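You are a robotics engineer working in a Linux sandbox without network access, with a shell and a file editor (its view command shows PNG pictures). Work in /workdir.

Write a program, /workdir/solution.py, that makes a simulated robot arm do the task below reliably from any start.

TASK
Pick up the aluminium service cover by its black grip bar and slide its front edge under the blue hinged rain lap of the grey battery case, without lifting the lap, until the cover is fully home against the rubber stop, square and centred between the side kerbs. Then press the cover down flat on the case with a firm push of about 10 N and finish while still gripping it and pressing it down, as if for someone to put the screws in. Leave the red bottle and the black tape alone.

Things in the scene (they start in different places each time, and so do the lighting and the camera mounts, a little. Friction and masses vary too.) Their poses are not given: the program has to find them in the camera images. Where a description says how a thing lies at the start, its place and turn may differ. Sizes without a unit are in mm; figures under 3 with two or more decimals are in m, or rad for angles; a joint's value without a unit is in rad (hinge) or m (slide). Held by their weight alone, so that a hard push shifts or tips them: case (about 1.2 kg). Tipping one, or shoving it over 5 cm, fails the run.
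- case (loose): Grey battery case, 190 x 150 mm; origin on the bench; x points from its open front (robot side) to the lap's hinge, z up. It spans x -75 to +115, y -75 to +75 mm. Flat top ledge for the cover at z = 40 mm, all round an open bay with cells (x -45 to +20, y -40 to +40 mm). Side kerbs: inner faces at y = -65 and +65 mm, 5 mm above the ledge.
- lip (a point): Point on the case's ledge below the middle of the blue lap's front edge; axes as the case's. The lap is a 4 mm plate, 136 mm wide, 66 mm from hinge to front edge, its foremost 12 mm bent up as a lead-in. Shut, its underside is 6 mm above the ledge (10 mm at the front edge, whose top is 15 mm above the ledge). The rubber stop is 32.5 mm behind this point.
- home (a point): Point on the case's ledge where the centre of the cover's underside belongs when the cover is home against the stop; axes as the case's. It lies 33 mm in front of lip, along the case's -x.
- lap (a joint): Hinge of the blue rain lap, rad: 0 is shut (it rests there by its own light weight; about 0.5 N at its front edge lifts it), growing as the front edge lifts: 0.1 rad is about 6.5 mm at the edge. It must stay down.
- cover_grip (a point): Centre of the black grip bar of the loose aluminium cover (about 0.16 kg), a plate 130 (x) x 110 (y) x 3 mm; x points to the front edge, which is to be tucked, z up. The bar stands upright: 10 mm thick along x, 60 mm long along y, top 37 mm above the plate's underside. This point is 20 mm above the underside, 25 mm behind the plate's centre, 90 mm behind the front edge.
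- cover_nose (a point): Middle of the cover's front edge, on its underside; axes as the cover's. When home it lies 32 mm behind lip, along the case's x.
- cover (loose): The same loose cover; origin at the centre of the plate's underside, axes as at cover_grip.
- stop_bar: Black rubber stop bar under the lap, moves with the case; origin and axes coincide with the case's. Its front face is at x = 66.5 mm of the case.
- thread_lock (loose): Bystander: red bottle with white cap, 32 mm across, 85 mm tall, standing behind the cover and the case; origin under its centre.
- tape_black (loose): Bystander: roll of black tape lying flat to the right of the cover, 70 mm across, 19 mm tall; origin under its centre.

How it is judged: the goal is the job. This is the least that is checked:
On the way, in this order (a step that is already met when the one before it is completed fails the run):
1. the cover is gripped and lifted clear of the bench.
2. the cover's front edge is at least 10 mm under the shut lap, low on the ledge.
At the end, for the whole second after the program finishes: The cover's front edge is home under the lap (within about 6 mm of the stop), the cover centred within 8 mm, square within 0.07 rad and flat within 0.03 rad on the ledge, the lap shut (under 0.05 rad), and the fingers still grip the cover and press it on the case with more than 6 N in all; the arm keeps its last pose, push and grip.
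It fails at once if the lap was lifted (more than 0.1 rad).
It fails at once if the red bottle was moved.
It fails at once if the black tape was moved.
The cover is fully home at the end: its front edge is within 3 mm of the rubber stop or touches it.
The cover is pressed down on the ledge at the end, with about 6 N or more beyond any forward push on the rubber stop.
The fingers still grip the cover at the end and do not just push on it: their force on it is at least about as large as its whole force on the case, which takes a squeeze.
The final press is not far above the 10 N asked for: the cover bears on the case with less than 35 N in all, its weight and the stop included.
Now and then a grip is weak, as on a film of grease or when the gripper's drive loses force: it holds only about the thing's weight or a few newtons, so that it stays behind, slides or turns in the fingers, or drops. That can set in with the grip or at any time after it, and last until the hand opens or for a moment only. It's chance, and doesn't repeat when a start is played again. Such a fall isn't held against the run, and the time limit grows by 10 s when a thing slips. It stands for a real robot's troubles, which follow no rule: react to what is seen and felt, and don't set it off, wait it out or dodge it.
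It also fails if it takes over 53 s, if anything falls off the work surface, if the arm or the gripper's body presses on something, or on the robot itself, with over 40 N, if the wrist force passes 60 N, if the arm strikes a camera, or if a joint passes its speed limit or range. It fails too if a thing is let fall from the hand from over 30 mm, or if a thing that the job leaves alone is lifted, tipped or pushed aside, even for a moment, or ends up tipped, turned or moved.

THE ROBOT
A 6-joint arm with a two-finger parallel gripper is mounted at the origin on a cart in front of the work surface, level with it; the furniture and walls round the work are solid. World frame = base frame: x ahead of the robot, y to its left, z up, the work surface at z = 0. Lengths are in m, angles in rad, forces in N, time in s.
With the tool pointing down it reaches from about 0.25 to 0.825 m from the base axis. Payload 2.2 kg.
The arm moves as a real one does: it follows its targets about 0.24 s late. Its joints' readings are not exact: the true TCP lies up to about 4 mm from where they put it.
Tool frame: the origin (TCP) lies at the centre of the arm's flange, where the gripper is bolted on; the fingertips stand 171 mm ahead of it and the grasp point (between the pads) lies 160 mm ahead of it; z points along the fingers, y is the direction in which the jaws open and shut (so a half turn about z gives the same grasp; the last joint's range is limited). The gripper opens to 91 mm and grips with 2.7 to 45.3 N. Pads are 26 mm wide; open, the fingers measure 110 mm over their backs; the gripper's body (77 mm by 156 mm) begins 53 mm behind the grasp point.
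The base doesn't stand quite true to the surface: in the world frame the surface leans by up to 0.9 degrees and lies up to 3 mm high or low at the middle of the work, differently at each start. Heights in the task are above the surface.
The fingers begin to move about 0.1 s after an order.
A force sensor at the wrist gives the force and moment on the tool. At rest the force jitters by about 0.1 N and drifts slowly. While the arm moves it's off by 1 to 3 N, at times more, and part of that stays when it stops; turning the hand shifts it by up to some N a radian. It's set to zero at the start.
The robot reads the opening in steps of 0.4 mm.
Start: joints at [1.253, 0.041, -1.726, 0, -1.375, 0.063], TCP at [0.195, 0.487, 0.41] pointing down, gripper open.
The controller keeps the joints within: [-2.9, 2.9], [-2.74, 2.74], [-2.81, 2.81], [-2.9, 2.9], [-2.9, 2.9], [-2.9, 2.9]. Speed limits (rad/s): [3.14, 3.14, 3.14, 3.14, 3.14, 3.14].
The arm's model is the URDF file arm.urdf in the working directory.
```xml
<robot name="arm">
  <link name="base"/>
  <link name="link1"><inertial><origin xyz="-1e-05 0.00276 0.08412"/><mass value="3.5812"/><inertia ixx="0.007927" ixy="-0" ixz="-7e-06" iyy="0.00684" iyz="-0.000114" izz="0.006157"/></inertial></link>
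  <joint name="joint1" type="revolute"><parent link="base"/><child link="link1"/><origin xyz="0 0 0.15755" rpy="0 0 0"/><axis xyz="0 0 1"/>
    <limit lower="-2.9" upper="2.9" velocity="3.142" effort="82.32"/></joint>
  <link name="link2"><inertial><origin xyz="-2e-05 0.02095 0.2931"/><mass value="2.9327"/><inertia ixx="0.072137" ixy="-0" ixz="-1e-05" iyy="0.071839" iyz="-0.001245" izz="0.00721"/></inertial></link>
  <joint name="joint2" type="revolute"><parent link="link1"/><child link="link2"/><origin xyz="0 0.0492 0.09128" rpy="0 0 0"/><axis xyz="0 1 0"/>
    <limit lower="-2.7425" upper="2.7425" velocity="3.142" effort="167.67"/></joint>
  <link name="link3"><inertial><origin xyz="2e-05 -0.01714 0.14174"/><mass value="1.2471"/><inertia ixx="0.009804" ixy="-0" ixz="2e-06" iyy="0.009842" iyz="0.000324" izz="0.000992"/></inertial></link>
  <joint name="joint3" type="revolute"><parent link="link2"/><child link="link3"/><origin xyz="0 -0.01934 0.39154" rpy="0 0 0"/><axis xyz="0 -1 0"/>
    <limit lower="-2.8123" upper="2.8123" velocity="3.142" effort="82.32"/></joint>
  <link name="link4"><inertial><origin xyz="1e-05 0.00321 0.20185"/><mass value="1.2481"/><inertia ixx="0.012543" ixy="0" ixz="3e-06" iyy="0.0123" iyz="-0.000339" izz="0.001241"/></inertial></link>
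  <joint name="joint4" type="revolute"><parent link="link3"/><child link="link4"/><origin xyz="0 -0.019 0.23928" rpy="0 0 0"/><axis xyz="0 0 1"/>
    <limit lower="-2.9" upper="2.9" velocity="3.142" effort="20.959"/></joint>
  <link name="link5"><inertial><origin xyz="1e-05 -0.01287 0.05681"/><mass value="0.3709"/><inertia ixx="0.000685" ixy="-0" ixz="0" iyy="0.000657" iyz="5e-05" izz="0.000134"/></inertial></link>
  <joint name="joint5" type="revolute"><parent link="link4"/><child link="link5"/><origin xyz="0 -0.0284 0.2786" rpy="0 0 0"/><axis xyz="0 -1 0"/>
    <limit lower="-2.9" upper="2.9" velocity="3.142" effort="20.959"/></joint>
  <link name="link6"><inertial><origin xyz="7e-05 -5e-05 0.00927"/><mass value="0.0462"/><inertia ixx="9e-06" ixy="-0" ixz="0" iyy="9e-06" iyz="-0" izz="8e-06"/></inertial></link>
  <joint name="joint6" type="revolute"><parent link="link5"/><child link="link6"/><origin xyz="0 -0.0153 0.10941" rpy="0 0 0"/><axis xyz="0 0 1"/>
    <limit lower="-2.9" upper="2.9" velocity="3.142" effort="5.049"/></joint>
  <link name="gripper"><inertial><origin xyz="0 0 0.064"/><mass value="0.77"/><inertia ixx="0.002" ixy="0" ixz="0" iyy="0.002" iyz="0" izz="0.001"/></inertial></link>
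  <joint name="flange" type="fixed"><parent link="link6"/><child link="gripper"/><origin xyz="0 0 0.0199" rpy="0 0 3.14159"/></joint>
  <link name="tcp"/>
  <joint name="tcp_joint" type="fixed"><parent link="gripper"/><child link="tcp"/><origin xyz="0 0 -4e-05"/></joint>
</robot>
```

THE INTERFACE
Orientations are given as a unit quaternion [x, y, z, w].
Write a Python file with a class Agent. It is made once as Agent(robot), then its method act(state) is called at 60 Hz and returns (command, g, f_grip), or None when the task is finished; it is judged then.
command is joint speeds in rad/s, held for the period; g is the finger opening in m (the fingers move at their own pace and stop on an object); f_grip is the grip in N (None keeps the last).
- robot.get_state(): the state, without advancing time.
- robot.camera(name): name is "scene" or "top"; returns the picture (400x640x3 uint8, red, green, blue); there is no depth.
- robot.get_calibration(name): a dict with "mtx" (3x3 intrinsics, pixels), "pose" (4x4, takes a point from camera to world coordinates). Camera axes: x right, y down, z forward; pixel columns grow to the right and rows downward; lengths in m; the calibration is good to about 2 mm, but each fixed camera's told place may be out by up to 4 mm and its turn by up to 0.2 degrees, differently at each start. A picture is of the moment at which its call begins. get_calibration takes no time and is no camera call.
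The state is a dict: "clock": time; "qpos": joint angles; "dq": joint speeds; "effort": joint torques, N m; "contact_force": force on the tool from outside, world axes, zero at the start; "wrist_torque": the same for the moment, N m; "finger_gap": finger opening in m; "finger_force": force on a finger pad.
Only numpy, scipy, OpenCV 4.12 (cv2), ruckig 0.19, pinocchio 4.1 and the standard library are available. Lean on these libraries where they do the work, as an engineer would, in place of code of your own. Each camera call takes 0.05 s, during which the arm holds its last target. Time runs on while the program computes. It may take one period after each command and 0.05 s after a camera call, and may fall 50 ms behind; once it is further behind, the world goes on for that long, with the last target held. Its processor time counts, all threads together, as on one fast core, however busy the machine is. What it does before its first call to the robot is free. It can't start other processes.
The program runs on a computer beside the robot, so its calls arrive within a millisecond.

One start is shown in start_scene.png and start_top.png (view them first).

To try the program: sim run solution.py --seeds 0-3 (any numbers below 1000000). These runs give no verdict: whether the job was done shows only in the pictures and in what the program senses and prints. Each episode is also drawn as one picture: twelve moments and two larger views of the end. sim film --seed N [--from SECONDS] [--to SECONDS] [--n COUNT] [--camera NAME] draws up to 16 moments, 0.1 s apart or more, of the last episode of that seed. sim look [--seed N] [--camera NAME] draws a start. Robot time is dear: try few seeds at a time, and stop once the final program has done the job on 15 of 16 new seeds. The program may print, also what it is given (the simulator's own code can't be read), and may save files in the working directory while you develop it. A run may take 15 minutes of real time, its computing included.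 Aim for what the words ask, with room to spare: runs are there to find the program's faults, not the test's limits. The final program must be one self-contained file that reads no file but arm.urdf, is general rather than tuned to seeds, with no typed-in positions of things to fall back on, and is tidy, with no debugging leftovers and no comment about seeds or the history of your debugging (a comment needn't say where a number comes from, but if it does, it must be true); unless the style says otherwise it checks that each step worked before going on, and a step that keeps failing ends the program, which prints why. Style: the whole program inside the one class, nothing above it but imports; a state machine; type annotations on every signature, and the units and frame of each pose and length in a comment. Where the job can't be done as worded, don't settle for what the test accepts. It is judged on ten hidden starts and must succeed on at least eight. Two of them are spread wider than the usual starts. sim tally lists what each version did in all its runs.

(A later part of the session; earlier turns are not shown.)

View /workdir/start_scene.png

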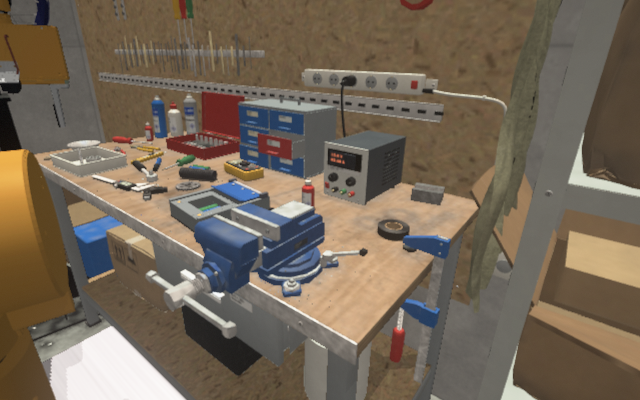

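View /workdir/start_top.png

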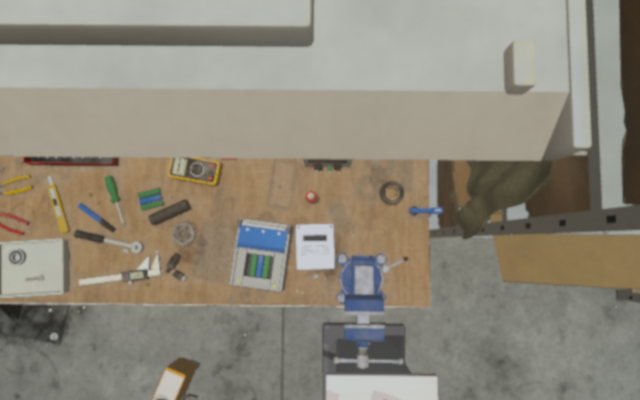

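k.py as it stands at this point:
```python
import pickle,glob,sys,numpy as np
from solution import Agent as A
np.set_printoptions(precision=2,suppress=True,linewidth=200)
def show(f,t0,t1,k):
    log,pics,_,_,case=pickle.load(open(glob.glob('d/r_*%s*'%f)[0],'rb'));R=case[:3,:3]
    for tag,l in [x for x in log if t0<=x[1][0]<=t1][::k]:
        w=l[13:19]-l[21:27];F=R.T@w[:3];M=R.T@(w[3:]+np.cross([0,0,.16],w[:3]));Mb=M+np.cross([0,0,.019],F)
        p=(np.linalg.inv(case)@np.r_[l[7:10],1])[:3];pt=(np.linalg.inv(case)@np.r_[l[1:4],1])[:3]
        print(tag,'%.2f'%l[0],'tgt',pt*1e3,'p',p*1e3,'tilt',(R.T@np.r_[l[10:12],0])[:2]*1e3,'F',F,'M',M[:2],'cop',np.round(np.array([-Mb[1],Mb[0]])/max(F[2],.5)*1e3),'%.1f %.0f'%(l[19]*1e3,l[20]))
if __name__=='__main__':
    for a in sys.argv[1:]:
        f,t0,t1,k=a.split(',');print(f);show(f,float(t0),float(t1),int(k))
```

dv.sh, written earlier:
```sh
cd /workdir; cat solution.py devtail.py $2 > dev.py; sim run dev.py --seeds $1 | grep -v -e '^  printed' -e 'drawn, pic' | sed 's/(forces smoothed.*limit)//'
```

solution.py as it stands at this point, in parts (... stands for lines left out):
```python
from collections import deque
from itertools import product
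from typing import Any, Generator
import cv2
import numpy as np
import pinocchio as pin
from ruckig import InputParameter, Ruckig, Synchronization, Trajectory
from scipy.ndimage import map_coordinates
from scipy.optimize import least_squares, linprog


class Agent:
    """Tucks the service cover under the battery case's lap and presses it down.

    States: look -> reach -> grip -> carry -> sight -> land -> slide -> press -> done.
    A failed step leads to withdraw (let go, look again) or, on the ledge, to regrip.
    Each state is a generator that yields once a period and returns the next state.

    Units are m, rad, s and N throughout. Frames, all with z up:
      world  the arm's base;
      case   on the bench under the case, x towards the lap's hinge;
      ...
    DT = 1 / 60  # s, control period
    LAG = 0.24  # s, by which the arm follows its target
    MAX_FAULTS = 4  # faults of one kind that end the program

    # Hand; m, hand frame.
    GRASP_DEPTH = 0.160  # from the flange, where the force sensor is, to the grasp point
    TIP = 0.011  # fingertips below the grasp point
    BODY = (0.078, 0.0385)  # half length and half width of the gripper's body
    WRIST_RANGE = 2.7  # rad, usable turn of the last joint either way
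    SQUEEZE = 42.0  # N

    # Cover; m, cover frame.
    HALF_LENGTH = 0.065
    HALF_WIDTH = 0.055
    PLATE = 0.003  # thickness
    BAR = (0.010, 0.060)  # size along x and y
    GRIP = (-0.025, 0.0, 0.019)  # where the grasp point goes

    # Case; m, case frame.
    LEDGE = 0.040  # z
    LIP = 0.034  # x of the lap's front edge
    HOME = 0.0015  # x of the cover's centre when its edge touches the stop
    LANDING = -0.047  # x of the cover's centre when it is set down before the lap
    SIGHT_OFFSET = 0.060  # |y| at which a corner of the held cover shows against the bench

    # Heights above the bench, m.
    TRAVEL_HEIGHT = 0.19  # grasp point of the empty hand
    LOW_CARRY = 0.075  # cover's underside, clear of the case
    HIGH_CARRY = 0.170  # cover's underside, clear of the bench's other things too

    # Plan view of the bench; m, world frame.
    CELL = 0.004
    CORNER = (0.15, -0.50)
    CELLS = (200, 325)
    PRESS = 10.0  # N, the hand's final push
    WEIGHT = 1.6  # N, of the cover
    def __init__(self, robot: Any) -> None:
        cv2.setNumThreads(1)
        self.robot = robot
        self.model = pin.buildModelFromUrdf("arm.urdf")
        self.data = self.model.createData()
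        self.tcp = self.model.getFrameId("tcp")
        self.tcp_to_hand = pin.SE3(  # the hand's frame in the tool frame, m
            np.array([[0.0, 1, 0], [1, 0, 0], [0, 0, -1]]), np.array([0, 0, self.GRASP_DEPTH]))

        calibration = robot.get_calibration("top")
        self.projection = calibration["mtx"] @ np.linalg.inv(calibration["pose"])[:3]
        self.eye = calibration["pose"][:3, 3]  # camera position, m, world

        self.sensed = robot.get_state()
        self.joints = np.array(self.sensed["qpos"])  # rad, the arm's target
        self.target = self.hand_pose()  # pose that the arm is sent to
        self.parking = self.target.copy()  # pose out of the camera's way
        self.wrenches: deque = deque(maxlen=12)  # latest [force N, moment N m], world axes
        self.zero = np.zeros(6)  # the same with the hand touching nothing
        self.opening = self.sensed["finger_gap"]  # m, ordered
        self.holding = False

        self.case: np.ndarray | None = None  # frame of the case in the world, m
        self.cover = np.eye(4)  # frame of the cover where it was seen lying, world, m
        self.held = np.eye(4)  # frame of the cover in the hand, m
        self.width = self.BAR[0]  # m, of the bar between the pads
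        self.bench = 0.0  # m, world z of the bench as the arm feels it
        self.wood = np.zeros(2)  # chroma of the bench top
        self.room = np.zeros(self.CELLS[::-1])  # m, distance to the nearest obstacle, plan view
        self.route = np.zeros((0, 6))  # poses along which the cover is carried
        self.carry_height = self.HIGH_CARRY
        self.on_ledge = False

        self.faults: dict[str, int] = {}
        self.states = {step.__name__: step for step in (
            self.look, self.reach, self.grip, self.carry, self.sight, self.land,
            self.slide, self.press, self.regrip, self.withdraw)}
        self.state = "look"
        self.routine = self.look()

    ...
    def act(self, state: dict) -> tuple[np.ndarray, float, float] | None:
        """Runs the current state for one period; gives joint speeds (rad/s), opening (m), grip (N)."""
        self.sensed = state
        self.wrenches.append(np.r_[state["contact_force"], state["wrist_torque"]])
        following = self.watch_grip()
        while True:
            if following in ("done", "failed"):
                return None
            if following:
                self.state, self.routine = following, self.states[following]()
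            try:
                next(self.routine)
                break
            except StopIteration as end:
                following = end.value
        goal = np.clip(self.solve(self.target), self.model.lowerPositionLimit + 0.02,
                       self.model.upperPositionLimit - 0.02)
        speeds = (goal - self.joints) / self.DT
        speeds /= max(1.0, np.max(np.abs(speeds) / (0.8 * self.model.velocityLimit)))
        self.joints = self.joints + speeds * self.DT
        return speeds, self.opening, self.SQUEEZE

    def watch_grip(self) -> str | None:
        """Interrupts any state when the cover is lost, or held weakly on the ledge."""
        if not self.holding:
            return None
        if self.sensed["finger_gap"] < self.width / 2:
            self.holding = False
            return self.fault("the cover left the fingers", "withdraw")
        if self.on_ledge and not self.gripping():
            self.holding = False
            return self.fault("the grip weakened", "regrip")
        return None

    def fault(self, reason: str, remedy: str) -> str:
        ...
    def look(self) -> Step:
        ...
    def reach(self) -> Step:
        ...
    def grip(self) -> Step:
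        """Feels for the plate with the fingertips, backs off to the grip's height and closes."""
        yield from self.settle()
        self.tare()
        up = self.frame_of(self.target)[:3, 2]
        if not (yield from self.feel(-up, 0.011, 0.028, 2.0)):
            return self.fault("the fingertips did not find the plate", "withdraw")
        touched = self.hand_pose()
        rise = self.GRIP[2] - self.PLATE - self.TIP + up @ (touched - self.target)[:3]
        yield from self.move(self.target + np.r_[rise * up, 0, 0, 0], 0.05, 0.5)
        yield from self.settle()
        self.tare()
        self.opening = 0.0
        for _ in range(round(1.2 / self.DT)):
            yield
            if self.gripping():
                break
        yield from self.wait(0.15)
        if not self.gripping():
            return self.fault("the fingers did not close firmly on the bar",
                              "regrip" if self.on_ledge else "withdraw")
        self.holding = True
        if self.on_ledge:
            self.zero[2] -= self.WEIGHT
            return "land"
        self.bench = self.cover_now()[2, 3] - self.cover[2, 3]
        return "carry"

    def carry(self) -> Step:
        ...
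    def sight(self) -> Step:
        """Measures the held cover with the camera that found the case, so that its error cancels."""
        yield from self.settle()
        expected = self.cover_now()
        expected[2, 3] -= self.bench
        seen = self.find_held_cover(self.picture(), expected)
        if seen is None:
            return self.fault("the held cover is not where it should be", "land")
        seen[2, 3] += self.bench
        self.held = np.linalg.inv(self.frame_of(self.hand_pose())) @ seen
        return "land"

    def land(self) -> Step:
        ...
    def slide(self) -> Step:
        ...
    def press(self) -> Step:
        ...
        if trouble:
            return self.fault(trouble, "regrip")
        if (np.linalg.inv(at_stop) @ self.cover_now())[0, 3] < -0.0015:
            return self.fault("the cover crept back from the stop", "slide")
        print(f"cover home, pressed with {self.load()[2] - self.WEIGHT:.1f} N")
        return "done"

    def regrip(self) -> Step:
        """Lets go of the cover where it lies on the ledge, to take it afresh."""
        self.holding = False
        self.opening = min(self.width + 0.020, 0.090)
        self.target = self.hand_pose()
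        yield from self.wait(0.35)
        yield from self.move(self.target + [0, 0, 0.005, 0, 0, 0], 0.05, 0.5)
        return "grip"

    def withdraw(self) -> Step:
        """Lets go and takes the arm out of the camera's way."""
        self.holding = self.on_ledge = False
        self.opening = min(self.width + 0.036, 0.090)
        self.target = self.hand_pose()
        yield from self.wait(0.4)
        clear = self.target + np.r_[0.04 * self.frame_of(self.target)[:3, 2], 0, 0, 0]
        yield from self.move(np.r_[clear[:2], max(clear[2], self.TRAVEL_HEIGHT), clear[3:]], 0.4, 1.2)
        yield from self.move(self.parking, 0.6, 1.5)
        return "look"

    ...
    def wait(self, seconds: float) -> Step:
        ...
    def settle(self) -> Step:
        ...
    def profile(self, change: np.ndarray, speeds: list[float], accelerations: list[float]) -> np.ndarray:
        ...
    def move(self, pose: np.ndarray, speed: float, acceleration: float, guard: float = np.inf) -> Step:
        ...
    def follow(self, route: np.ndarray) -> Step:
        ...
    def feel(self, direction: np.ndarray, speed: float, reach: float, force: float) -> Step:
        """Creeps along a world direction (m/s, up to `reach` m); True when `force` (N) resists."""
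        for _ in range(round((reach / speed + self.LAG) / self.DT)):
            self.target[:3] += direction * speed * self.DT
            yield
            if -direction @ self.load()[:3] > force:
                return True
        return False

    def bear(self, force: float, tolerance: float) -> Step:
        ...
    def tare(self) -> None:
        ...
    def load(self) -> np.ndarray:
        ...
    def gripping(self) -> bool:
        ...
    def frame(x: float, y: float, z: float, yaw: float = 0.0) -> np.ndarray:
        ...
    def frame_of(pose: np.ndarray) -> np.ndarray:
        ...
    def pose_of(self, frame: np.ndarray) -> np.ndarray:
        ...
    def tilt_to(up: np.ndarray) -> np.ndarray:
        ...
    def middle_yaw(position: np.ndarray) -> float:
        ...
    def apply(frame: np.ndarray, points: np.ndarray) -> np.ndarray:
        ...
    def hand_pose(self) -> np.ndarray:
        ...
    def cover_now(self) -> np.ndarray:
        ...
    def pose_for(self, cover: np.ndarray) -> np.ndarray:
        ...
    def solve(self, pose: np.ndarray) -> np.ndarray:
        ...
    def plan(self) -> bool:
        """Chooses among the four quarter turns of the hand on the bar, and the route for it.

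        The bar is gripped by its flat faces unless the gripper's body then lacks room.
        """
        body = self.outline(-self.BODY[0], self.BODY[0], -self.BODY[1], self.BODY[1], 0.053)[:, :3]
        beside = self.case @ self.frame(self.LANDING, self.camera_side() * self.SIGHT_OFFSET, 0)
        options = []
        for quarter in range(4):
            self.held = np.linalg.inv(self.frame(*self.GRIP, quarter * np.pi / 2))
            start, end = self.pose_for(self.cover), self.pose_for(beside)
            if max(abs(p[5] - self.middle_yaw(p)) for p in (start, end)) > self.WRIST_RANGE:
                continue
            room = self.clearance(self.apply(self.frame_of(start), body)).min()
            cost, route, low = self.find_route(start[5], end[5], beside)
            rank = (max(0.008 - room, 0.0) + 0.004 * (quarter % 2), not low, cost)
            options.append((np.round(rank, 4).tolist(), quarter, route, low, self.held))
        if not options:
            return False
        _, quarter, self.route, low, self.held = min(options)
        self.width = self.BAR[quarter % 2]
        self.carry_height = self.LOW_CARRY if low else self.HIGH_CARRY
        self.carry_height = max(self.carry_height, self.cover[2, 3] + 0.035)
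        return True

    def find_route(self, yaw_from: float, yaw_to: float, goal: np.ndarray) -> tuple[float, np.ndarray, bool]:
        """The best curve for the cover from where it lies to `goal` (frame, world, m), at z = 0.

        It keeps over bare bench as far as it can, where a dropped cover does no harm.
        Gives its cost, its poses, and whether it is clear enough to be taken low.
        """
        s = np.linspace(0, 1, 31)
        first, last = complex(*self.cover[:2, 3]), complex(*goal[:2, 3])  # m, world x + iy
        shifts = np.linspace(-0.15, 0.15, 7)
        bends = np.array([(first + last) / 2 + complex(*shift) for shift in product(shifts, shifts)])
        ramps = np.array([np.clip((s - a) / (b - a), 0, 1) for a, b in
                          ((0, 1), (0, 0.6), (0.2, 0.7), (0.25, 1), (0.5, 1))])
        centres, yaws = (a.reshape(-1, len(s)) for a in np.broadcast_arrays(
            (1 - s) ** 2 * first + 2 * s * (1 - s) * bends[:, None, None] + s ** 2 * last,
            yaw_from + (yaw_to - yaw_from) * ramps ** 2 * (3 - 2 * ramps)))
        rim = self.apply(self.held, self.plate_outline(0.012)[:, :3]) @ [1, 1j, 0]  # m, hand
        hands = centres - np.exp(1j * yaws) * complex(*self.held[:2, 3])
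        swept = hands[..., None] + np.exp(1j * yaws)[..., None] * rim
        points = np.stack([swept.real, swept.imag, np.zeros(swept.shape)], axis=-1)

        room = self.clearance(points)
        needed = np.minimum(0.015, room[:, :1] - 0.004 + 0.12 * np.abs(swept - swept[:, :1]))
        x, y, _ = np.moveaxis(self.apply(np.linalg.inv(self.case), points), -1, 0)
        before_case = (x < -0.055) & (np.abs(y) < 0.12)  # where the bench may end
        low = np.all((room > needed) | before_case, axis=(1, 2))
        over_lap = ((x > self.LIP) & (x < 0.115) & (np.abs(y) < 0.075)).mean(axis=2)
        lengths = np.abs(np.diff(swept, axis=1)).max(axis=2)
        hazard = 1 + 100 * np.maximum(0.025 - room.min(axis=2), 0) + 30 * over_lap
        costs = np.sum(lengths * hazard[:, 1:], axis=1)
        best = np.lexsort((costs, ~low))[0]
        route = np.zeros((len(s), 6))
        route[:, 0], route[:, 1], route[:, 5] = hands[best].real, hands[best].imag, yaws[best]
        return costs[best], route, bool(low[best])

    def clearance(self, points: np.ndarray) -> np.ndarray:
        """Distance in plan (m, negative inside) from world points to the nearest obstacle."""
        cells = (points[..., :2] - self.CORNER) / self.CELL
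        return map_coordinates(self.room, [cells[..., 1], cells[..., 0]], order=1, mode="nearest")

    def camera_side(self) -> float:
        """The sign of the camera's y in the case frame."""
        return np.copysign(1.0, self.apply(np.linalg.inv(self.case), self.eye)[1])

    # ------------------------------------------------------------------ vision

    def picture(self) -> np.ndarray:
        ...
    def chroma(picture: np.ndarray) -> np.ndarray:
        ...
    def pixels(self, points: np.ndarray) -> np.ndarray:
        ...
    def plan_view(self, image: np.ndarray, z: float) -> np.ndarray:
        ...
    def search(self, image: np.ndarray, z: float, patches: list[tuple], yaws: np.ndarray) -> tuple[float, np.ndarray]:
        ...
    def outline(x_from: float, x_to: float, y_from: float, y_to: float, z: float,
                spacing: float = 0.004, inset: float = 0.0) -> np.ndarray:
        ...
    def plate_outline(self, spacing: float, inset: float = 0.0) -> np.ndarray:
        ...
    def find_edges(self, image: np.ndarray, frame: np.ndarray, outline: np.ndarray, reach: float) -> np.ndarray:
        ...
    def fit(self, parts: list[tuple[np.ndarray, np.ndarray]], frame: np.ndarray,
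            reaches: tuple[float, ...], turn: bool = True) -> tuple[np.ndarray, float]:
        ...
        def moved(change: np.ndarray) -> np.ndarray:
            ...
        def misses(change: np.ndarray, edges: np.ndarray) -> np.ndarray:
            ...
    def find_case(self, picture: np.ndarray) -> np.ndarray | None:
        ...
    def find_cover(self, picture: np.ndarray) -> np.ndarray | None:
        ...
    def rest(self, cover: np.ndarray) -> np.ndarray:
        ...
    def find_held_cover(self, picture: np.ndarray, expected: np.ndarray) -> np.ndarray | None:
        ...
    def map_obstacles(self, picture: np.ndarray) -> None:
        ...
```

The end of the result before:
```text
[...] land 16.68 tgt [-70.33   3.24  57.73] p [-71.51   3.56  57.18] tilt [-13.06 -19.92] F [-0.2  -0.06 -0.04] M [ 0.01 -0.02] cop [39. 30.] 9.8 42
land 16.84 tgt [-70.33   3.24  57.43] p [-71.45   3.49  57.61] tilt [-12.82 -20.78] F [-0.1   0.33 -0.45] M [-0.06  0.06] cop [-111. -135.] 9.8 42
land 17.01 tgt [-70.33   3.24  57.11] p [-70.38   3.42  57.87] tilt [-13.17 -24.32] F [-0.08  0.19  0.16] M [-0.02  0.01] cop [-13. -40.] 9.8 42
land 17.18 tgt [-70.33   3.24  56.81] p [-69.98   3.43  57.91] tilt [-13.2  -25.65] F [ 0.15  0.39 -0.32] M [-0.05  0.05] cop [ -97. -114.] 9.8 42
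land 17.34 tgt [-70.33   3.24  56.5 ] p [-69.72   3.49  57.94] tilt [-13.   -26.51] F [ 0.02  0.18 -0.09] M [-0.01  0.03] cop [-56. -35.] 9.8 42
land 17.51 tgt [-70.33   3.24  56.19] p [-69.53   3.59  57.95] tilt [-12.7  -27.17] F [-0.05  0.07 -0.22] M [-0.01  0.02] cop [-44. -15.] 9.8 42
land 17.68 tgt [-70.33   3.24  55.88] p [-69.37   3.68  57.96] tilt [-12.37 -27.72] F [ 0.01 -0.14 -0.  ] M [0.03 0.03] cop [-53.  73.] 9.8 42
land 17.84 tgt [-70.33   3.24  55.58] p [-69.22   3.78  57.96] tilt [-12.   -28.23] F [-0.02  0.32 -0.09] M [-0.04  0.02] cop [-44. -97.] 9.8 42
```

```bash
cd /workdir; cat > an.py <<'E'
import pickle,glob,sys,numpy as np
for f in sys.argv[1:]:
    log,*_=pickle.load(open(glob.glob('d/r_*%s*'%f)[0],'rb'));print(f);last=None;prev=None;o=[]
    for tag,l in log:
        if tag!=prev:o.append('%s@%.1f'%(tag,l[0]));prev=tag
        if tag in('carry','sight','land','level','slide','press'):
            k=(round(l[19]*1e3,1),int(round(l[20]/3))*3)
            if k!=last:o.append('[%.2f g%s f%s]'%(l[0],*k))
            last=k
    print(' '.join(o))
E
python3 an.py 831361 831745 831221 832434; python3 k.py 831221,55.5,58.7,8
python3 - <<'E'
import pickle,glob,cv2,numpy as np
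from solution import Agent as A
rows=[]
for f in ('831361','831745','831221','832434'):
    log,pics,cal,notes,case=pickle.load(open(glob.glob('d/r_*%s*'%f)[0],'rb'));P=cal['mtx']@np.linalg.inv(cal['pose'])[:3];r=[]
    for p,(e,s) in list(zip([p for p in pics if p[0]=='sight'],notes))[:2]:
        u=A.apply(P,e[:3,3]);u=(u[:2]/u[2]).astype(int)-40;im=cv2.resize(p[2][u[1]:u[1]+80,u[0]:u[0]+80,::-1],None,fx=6,fy=6,interpolation=cv2.INTER_CUBIC)
        for T,c in((s,(0,255,0)),):
            q=A.apply(P,A.apply(T,np.array([[.065,.055,.003],[.065,-.055,.003],[-.065,-.055,.003],[-.065,.055,.003]])));q=(q[:,:2]/q[:,2:]-u+.5)*6-.5
            cv2.polylines(im,[q.round().astype(np.int32)],True,c,1)
        r.append(im)
    rows.append(np.vstack(r))
cv2.imwrite('z2.png',np.hstack(rows))
E
```

View /workdir/z2.png

```text
831361
look@0.0 reach@0.8 grip@4.0 carry@7.0 [6.96 g9.8 f42] [8.54 g9.8 f30] [8.56 g9.8 f21] [8.57 g9.8 f15] [8.61 g9.8 f12] [8.62 g9.8 f42] sight@9.9 land@10.4 withdraw@18.8 look@20.8 reach@21.2 grip@24.6 carry@27.7 [27.66 g59.7 f42] sight@29.1 land@29.5 withdraw@39.3 look@42.0 reach@42.4 grip@45.8 carry@49.1 sight@50.5 land@50.9 withdraw@60.7
831745
look@0.0 reach@0.7 grip@4.1 carry@7.3 [7.28 g9.8 f42] sight@10.5 land@11.0 withdraw@19.9 look@23.0 reach@23.4 grip@26.3 carry@29.6 sight@31.0 land@31.5 withdraw@41.2 look@43.4 reach@43.8 grip@46.7 carry@50.1 sight@51.5
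831221
look@0.0 reach@0.8 grip@4.6 carry@7.8 [7.78 g9.8 f42] [11.54 g9.8 f30] [11.56 g9.8 f18] [11.57 g9.8 f12] [11.61 g9.8 f9] [11.64 g9.8 f42] sight@11.8 land@12.3 withdraw@20.6 look@22.6 reach@23.1 grip@26.5 carry@29.6 [29.63 g59.7 f42] sight@31.1 land@31.5 withdraw@41.2 look@44.0 reach@44.4 grip@47.8 carry@51.1 sight@52.6 land@53.0 [53.10 g59.7 f24] [53.12 g59.7 f15] [53.13 g59.7 f42] withdraw@58.6 look@61.4 reach@61.8 grip@65.2 carry@68.5 sight@70.0 land@70.4
832434
look@0.0 reach@0.8 grip@4.1 carry@7.5 [7.54 g9.8 f42] sight@10.6 land@11.0 withdraw@20.2 look@22.3 reach@22.8 grip@26.3 carry@29.9 [29.88 g59.7 f42] sight@31.3 land@31.7 withdraw@41.4 look@44.4 reach@44.8 grip@48.4 carry@51.7
831221
land 55.50 tgt [-73.3   -0.46  70.05] p [-72.79  -0.02  72.7 ] tilt [ 0.96 -1.4 ] F [-0.04  0.05 -0.13] M [-0.   -0.01] cop [15. -5.] 59.7 42
land 55.63 tgt [-73.3   -0.46  68.98] p [-72.79  -0.02  71.63] tilt [ 0.96 -1.39] F [-0.2  -0.49 -0.23] M [ 0.09 -0.03] cop [ 72. 195.] 59.7 42
land 55.77 tgt [-73.3   -0.46  67.91] p [-72.65   0.19  70.88] tilt [ 1.51 -1.77] F [-0.74 -0.14  1.91] M [ 0.06 -0.21] cop [117.  32.] 59.7 42
land 55.90 tgt [-73.34  -0.49  67.74] p [-72.49   0.42  70.21] tilt [ 2.12 -2.21] F [-0.82 -0.58  3.49] M [ 0.16 -0.29] cop [87. 50.] 59.7 42
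land 56.03 tgt [-73.43  -0.55  67.56] p [-72.49   0.53  69.48] tilt [ 3.45 -3.1 ] F [-1.42 -1.16  4.76] M [ 0.3  -0.46] cop [103.  68.] 59.7 42
land 56.17 tgt [-73.52  -0.63  67.45] p [-72.83   0.45  68.01] tilt [ 4.38 -5.29] F [-1.32 -0.58  7.18] M [ 0.34 -0.5 ] cop [74. 49.] 59.7 42
land 56.30 tgt [-73.59  -0.69  67.39] p [-73.26   0.27  66.23] tilt [ 6.03 -8.17] F [-1.44  0.33  6.16] M [ 0.4  -0.62] cop [105.  63.] 59.7 42
land 56.43 tgt [-73.68  -0.77  67.28] p [-73.22  -0.03  66.54] tilt [  9.64 -12.66] F [0.29 1.08 3.66] M [ 0.2  -0.39] cop [105.  50.] 59.7 42
land 56.57 tgt [-73.77  -0.83  67.07] p [-73.57  -0.89  66.63] tilt [ 12.56 -16.37] F [0.04 0.62 2.98] M [ 0.  -0.3] cop [101.  -3.] 59.7 42
land 56.70 tgt [-73.86  -0.8   66.83] p [-73.74  -1.24  66.73] tilt [ 15.69 -20.95] F [0.16 0.28 2.08] M [-0.11 -0.21] cop [100. -54.] 59.7 42
land 56.83 tgt [-73.86  -0.8   66.66] p [-73.88  -1.2   66.78] tilt [ 17.07 -25.34] F [ 0.11 -0.16  0.93] M [-0.08 -0.09] cop [ 95. -82.] 59.7 42
land 56.97 tgt [-73.86  -0.8   66.44] p [-73.94  -0.9   66.82] tilt [ 17.84 -27.77] F [ 0.11 -0.43  0.53] M [-0.   -0.01] cop [12. 12.] 59.7 42
land 57.10 tgt [-73.86  -0.8   66.22] p [-73.81  -0.58  66.9 ] tilt [ 18.51 -29.12] F [ 0.1  -0.17  0.36] M [-0.01  0.02] cop [-48.  -8.] 59.7 42
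land 57.23 tgt [-73.86  -0.8   65.98] p [-73.67  -0.43  66.92] tilt [ 18.92 -29.79] F [-0.17 -0.11  0.02] M [-0.01 -0.01] cop [ 36. -22.] 59.7 42
land 57.37 tgt [-73.86  -0.8   65.75] p [-73.56  -0.33  66.91] tilt [ 19.23 -30.2 ] F [0.02 0.01 0.16] M [-0.02  0.02] cop [-39. -46.] 59.7 42
land 57.50 tgt [-73.86  -0.8   65.51] p [-73.48  -0.25  66.9 ] tilt [ 19.53 -30.5 ] F [-0.14 -0.15  0.3 ] M [ 0.   -0.01] cop [15. 10.] 59.7 42
land 57.63 tgt [-73.86  -0.8   65.28] p [-73.43  -0.2   66.86] tilt [ 19.79 -30.74] F [-0.07 -0.08  0.24] M [-0.02  0.  ] cop [ -3. -41.] 59.7 42
land 57.77 tgt [-73.86  -0.8   65.05] p [-73.38  -0.15  66.82] tilt [ 20.06 -30.93] F [-0.29 -0.44  0.31] M [ 0.03 -0.04] cop [82. 80.] 59.7 42
land 57.90 tgt [-73.86  -0.8   64.82] p [-73.34  -0.08  66.78] tilt [ 20.33 -31.12] F [-0.23 -0.36  0.55] M [ 0.01 -0.03] cop [63. 33.] 59.7 42
land 58.03 tgt [-73.86  -0.8   64.6 ] p [-73.3   -0.03  66.74] tilt [ 20.59 -31.32] F [-0.24 -0.28  0.49] M [-0.   -0.04] cop [82.  8.] 59.7 42
land 58.17 tgt [-73.86  -0.8   64.38] p [-73.27   0.01  66.69] tilt [ 20.83 -31.48] F [-0.26 -0.27  0.53] M [-0.02 -0.05] cop [102. -33.] 59.7 42
land 58.30 tgt [-73.86  -0.8   64.16] p [-73.24   0.05  66.64] tilt [ 21.06 -31.63] F [-0.23 -0.08  0.73] M [-0.06 -0.06] cop [ 84. -80.] 59.7 42
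land 58.43 tgt [-73.86  -0.8   63.95] p [-73.21   0.1   66.6 ] tilt [ 21.31 -31.79] F [-0.26 -0.47  0.87] M [-0.01 -0.06] cop [80.  0.] 59.7 42
land 58.57 tgt [-73.86  -0.79  63.75] p [-73.22   0.11  66.01] tilt [ 20.92 -31.57] F [-0.57  0.21  2.49] M [-0.12 -0.18] cop [ 75. -52.] 59.7 42
withdraw 58.70 tgt [-73.23   0.1   65.87] p [-73.23   0.07  65.59] tilt [ 20.58 -31.36] F [-0.79  0.43  3.65] M [-0.19 -0.26] cop [ 75. -54.] 59.7 42
```

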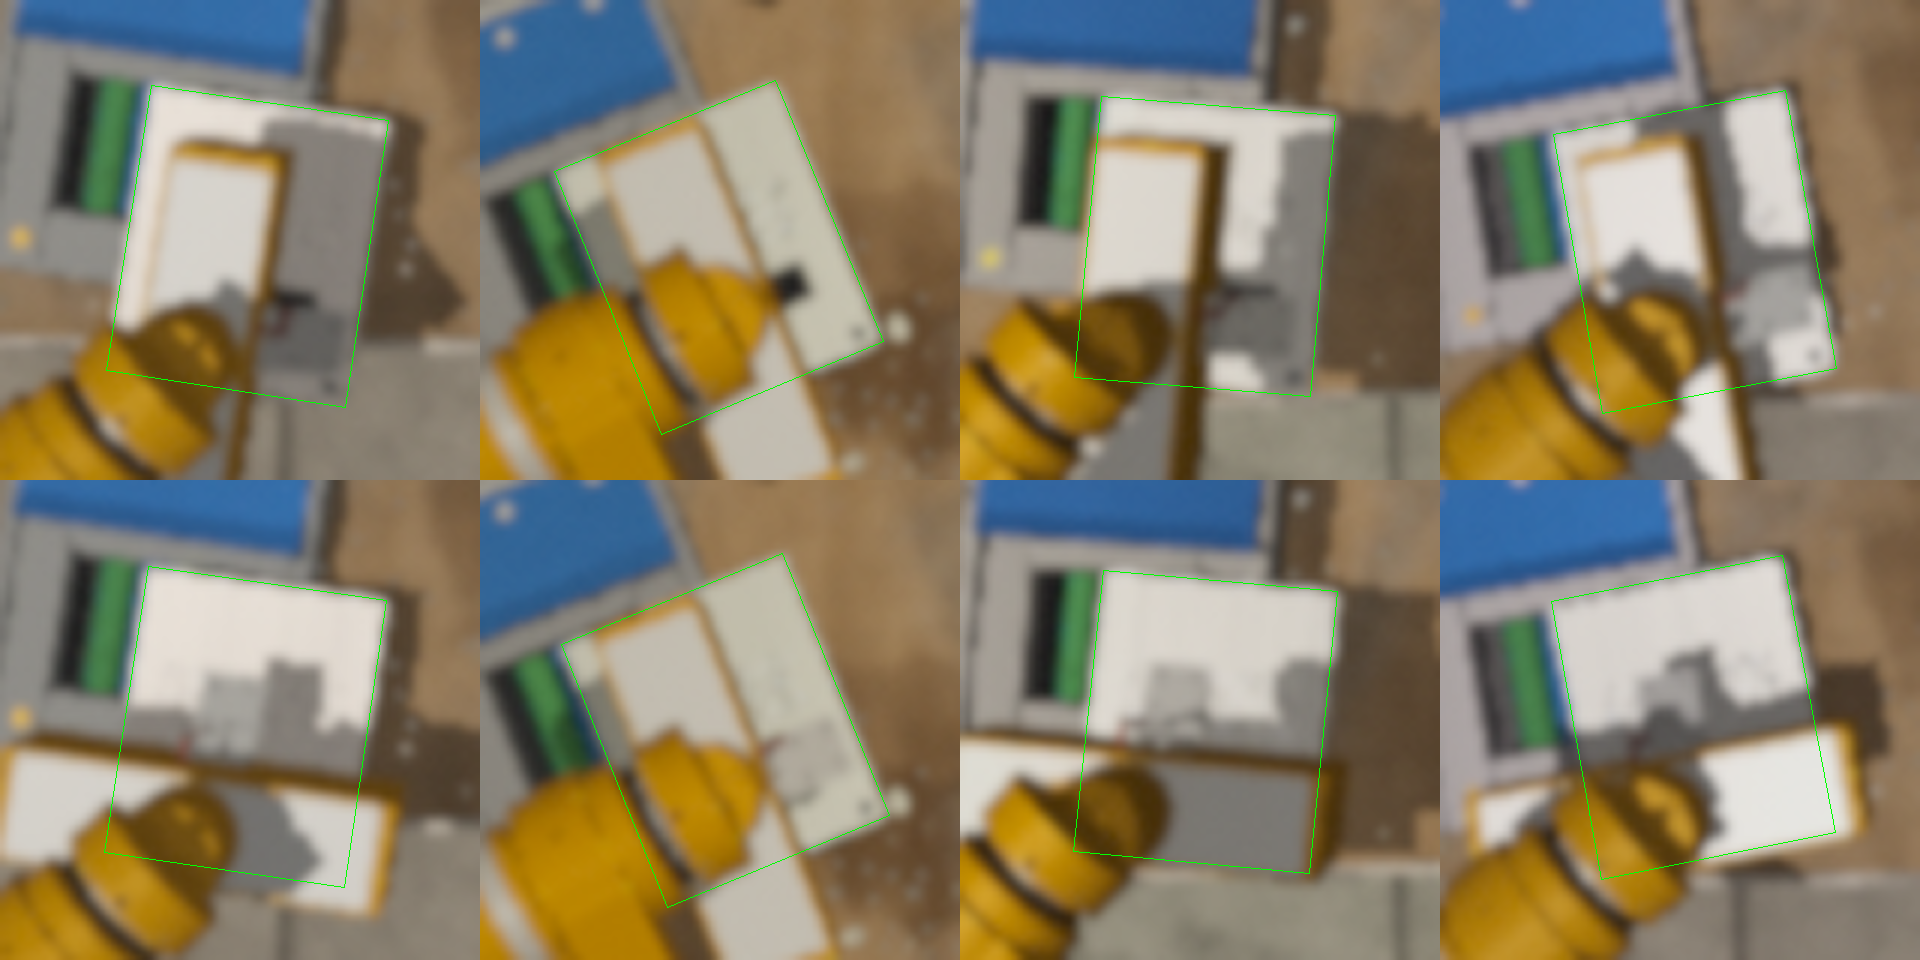

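```bash
cd /workdir; python3 - <<'E'
s=open('solution.py').read()
def between(a,b,new):
    global s
    i=s.index(a);j=s.index(b,i);s=s[:i]+new+s[j:]
def rep(a,b):
    global s
    assert s.count(a)==1,a;s=s.replace(a,b)
rep("sight -> land -> slide -> press -> done.","sight -> land -> level -> slide -> press.")
rep("    SQUEEZE = 42.0  # N\n","    SQUEEZE = 42.0  # N\n    PAD_STIFFNESS = 55.0  # N m/rad, of the gripped cover against tilting\n")
rep("LOW_CARRY = 0.075","LOW_CARRY = 0.085")
rep("        self.on_ledge = False\n\n        self.faults","""        self.slipped = False  # the grip has been felt to weaken since it was taken
        self.sighted = False  # the camera has confirmed where the held cover is
        self.on_ledge = False
        self.seat: np.ndarray | None = None  # a pose at which the held cover lies flat on the ledge

        self.faults""")
rep("self.sight, self.land,\n            self.slide,","self.sight, self.land,\n            self.level, self.slide,")
between("        if self.on_ledge and not self.gripping():","        return None\n\n    def fault","""        self.slipped |= not self.gripping()
        if self.slipped and self.on_ledge:
            self.holding = False
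            return self.fault("the grip weakened", "regrip")
""")
rep("0.011, 0.028, 2.0)","0.011, 0.045 if self.on_ledge else 0.028, 2.0)")
between("        self.holding = True\n","    def carry",'''        self.holding, self.slipped = True, False
        if not self.on_ledge:
            self.bench = self.cover_now()[2, 3] - self.cover[2, 3]
            return "carry"
        self.zero[2] -= self.WEIGHT
        if self.seat is None:
            return "level"
        self.seat[:3] = self.hand_pose()[:3]
        return "slide"

''')
between("        if seen is None:\n            return self.fault(\"the held","    def regrip",'''        self.sighted = seen is not None
        if self.sighted:
            seen[2, 3] += self.bench
            self.held = np.linalg.inv(self.frame_of(self.hand_pose())) @ seen
        return "land"

    def land(self) -> Step:
        """Lowers the cover onto the ledge before the lap, slowly, as it may hang low after a slip."""
        down = np.array([0, 0, -1.0])
        landed = self.pose_for(self.case @ self.frame(self.LANDING, 0, self.bench + self.LEDGE))
        if self.carry_height > self.LOW_CARRY:
            yield from self.move(np.r_[landed[:2], self.target[2], landed[3:]], 0.2, 0.6)
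        yield from self.move(landed + [0, 0, 0.035, 0, 0, 0], 0.15, 0.5)
        yield from self.settle()
        self.tare()
        if not ((yield from self.feel(down, 0.022, 0.021, 2.0)) or (yield from self.feel(down, 0.010, 0.030, 1.5))):
            return self.fault("the cover did not meet the ledge", "withdraw")
        self.target = self.hand_pose()
        if not self.sighted:
            return self.fault("the held cover was not seen where it should be", "withdraw")
        self.on_ledge = True
        if self.slipped or self.target[2] - landed[2] > 0.009:
            return self.fault("the cover slipped in the fingers", "regrip")
        return "level"

    def level(self) -> Step:
        """Finds the ledge's slope by tilting the hand until the cover bears on its middle."""
        start = self.hand_pose()
        flat = 0  # periods
        for _ in range(round(4.0 / self.DT)):
            yield
            pose, force = self.hand_pose(), self.load()[2]
            if start[2] - pose[2] > 0.009 or np.linalg.norm(pose[3:5]) > 0.06:
                break
            self.target[2] -= np.clip(0.0005 * (8.0 - force), -0.008, 0.003) * self.DT
            if force < 2.0:
                continue
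            middle = self.apply(self.cover_now(), np.array([0.018, 0, 0]))  # m, world, of the supported part
            lever = self.moment_about(middle) / force  # m, the centre of pressure's offset, turned
            flat = flat + 1 if force > 5.0 and np.linalg.norm(lever) < 0.030 else 0
            if flat > 3:
                self.seat = self.flat_pose()
                yield from self.move(self.seat + [0, 0, self.HOP, 0, 0, 0], 0.05, 0.6)
                return "slide"
            turn = np.r_[0.45 * lever * self.DT, 0]
            self.target += np.r_[np.cross(turn, pose[:3] - middle), turn]
        self.target[3:5] = 0
        return self.fault("the cover does not come to lie flat", "regrip")

    def slide(self) -> Step:
        """Glides down to the ledge and skims the cover along it until the rubber stop is felt.

        The joints' friction makes any motion under load jerky, so the cover is kept unloaded.
        """
        along, across, up = (self.frame_of(self.seat) @ self.held)[:3, :3].T
        home = self.pose_for(self.case @ self.frame(self.HOME, 0, 0))
        aside = across[:2] @ (home - self.seat)[:2]  # m, to the case's centre line
        distance = along[:2] @ (home - self.seat)[:2]  # m, to the stop
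        hop = up @ (self.target - self.seat)[:3]  # m
        glide = ([0, 0.016], [hop, self.SKIM])  # m gone, m above the ledge
        sent = trim = 0.0  # m, along the ledge and up
        creeping = False
        while sent < distance + 0.010:
            sent += np.clip(1.5 * (distance - 0.005 - sent), 0.004, 0.016) * self.DT
            height = np.interp(sent, *glide) + trim
            self.target = np.r_[self.seat[:3] + sent * along + height * up + min(sent / 0.016, 1) * aside * across,
                                self.seat[3:5], home[5]]
            yield
            gone, above = np.array([along, up]) @ (self.hand_pose() - self.seat)[:3]
            if gone > 0.012:
                trim = np.clip(trim + 1.2 * (np.interp(gone, *glide) - above) * self.DT, -0.0015, 0.0015)
            if not creeping and distance - gone < 0.009:
                creeping = True
                self.zero[:2] = np.mean(self.wrenches, axis=0)[:2]
            resistance, support = np.array([-along, up]) @ self.load()[:3]
            resistance -= 0.3 * max(support, 0.0)
            if distance - gone < 0.004 and resistance > 1.1:
                self.target[:2] -= (sent - gone - 0.0007) * along[:2]
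                return "press"
            if resistance > 4.0 or support > 12.0:
                return self.fault("the cover jammed on its way in", "regrip")
        return self.fault("the rubber stop was not felt", "regrip")

    def press(self) -> Step:
        """Builds up the press from below, as the joints' friction would hold any excess, and checks it."""
        at_stop = self.cover_now()
        steady = 0.0  # s
        for _ in range(round(5.0 / self.DT)):
            yield
            force = self.load()[2] - self.WEIGHT
            self.target[2] -= np.clip(0.0003 * (self.PRESS - force), 0, 0.002) * self.DT
            moved = (np.linalg.inv(at_stop) @ self.cover_now())[:3, 3]  # m, cover frame
            if moved[2] < -0.004:
                return self.fault("the cover gave way in the fingers", "regrip")
            steady = steady + self.DT if force > 0.92 * self.PRESS else 0.0
            if steady > 0.3:
                break
        else:
            return self.fault("the press did not build up", "regrip")
        if force > 1.6 * self.PRESS:
            return self.fault("the press overshot", "regrip")
        if moved[0] < -0.002:
            return self.fault("the cover crept back from the stop", "regrip")
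        cover = self.cover_now()
        lever = np.abs(self.moment_about(cover[:3, 3]) @ cover[:2, :2]) / self.load()[2]  # m
        if lever[0] > self.HALF_WIDTH - 0.005 or lever[1] > self.HALF_LENGTH - 0.005:
            self.seat = self.flat_pose()
            return self.fault("the cover bears on an edge only", "regrip")
        print(f"{self.sensed['clock']:.1f} s: the cover is home, pressed with {force:.1f} N")
        return "done"

''')
rep('''        self.opening = min(self.width + 0.020, 0.090)
        self.target = self.hand_pose()
''','''        self.opening = self.width + 0.020
        self.target[:3] = self.hand_pose()[:3]
        if self.seat is not None:
            self.target[3:5] = self.seat[3:5]
''')
rep("        self.holding = self.on_ledge = False\n","        self.holding = self.on_ledge = False\n        self.seat = None\n")
rep("    SIGHT_OFFSET =","    HOP = 0.005  # z above the ledge at which the slide begins\n    SKIM = 0.0006  # z above the ledge while sliding\n    SIGHT_OFFSET =")
rep("range(round((reach / speed + self.LAG) / self.DT))","range(round(reach / speed / self.DT))")
rep("0.045 if self.on_ledge else 0.028","0.048 if self.on_ledge else 0.031")
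between("    def bear(","    def tare",'''    def moment_about(self, point: np.ndarray) -> np.ndarray:
        """The load's moment (N m, about world x and y) about a point (m, world)."""
        flange = self.apply(self.frame_of(self.hand_pose()), np.array([0, 0, self.GRASP_DEPTH]))
        load = self.load()
        return (load[3:] + np.cross(flange - point, load[:3]))[:2]

    def flat_pose(self) -> np.ndarray:
        """The present pose, tilted so that the cover would lie as it does without straining the pads."""
        pose = self.hand_pose()
        pose[3:5] += self.moment_about(pose[:3]) / self.PAD_STIFFNESS
        return pose

''')
rep("            room = self.clearance(self.apply(self.frame_of(start), body)).min()\n","""            points = self.apply(self.frame_of(start), body)
            room = np.where(self.before_case(points), np.inf, self.clearance(points)).min()
""")
rep('''        x, y, _ = np.moveaxis(self.apply(np.linalg.inv(self.case), points), -1, 0)
        before_case = (x < -0.055) & (np.abs(y) < 0.12)  # where the bench may end
        low = np.all((room > needed) | before_case, axis=(1, 2))
''','''        low = np.all((room > needed) | self.before_case(points), axis=(1, 2))
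        x, y, _ = np.moveaxis(self.apply(np.linalg.inv(self.case), points), -1, 0)
''')
rep("    def camera_side",'''    def before_case(self, points: np.ndarray) -> np.ndarray:
        """Which world points (m) lie before the case's open front, where the floor may show."""
        local = self.apply(np.linalg.inv(self.case), points)
        return (local[..., 0] < -0.055) & (np.abs(local[..., 1]) < 0.12)

    def camera_side''')
open('solution.py','w').write(s)
E
bash dv.sh 2-3
```

```text
seed 2: ran (31.26 s, 0.64 s of it while the program computed)
  peaks : {'wrist_N': 12.64, 'joint_speed': 0.46}
    1799215100952.pkl
    sight [1.6 0.4] bench 2.8 w 0.01 h 0.085
    26.2 s: the cover is home, pressed with 9.7 N
    END t=26.2 Fz 11.2..11.5 f [-6.5 -2.6 11.4] cop [-29.   6.] tilt [ 15.3 -14.5] fk [1.3 0.8] ff 42
    TRUTH gap 2.9 y 3.9 yaw -0.011 share 0.99 caseshift [ 2.2 -1.6]
seed 3: ran (29.08 s, 0.72 s of it while the program computed)
  peaks : {'wrist_N': 14.68, 'joint_speed': 0.58}
    1799215101048.pkl
    sight [-2.6 -3. ] bench 0.4 w 0.01 h 0.085
    24.1 s: the cover is home, pressed with 12.1 N
    END t=24.1 Fz 13.6..13.9 f [-8.1 -2.  13.8] cop [-19.   7.] tilt [-15.5 -27.5] fk [ 1.6 -0.2] ff 42
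    TRUTH gap 1.6 y 0.2 yaw 0.003 share 0.97 caseshift [ 1.7 -0. ]
2 run
```

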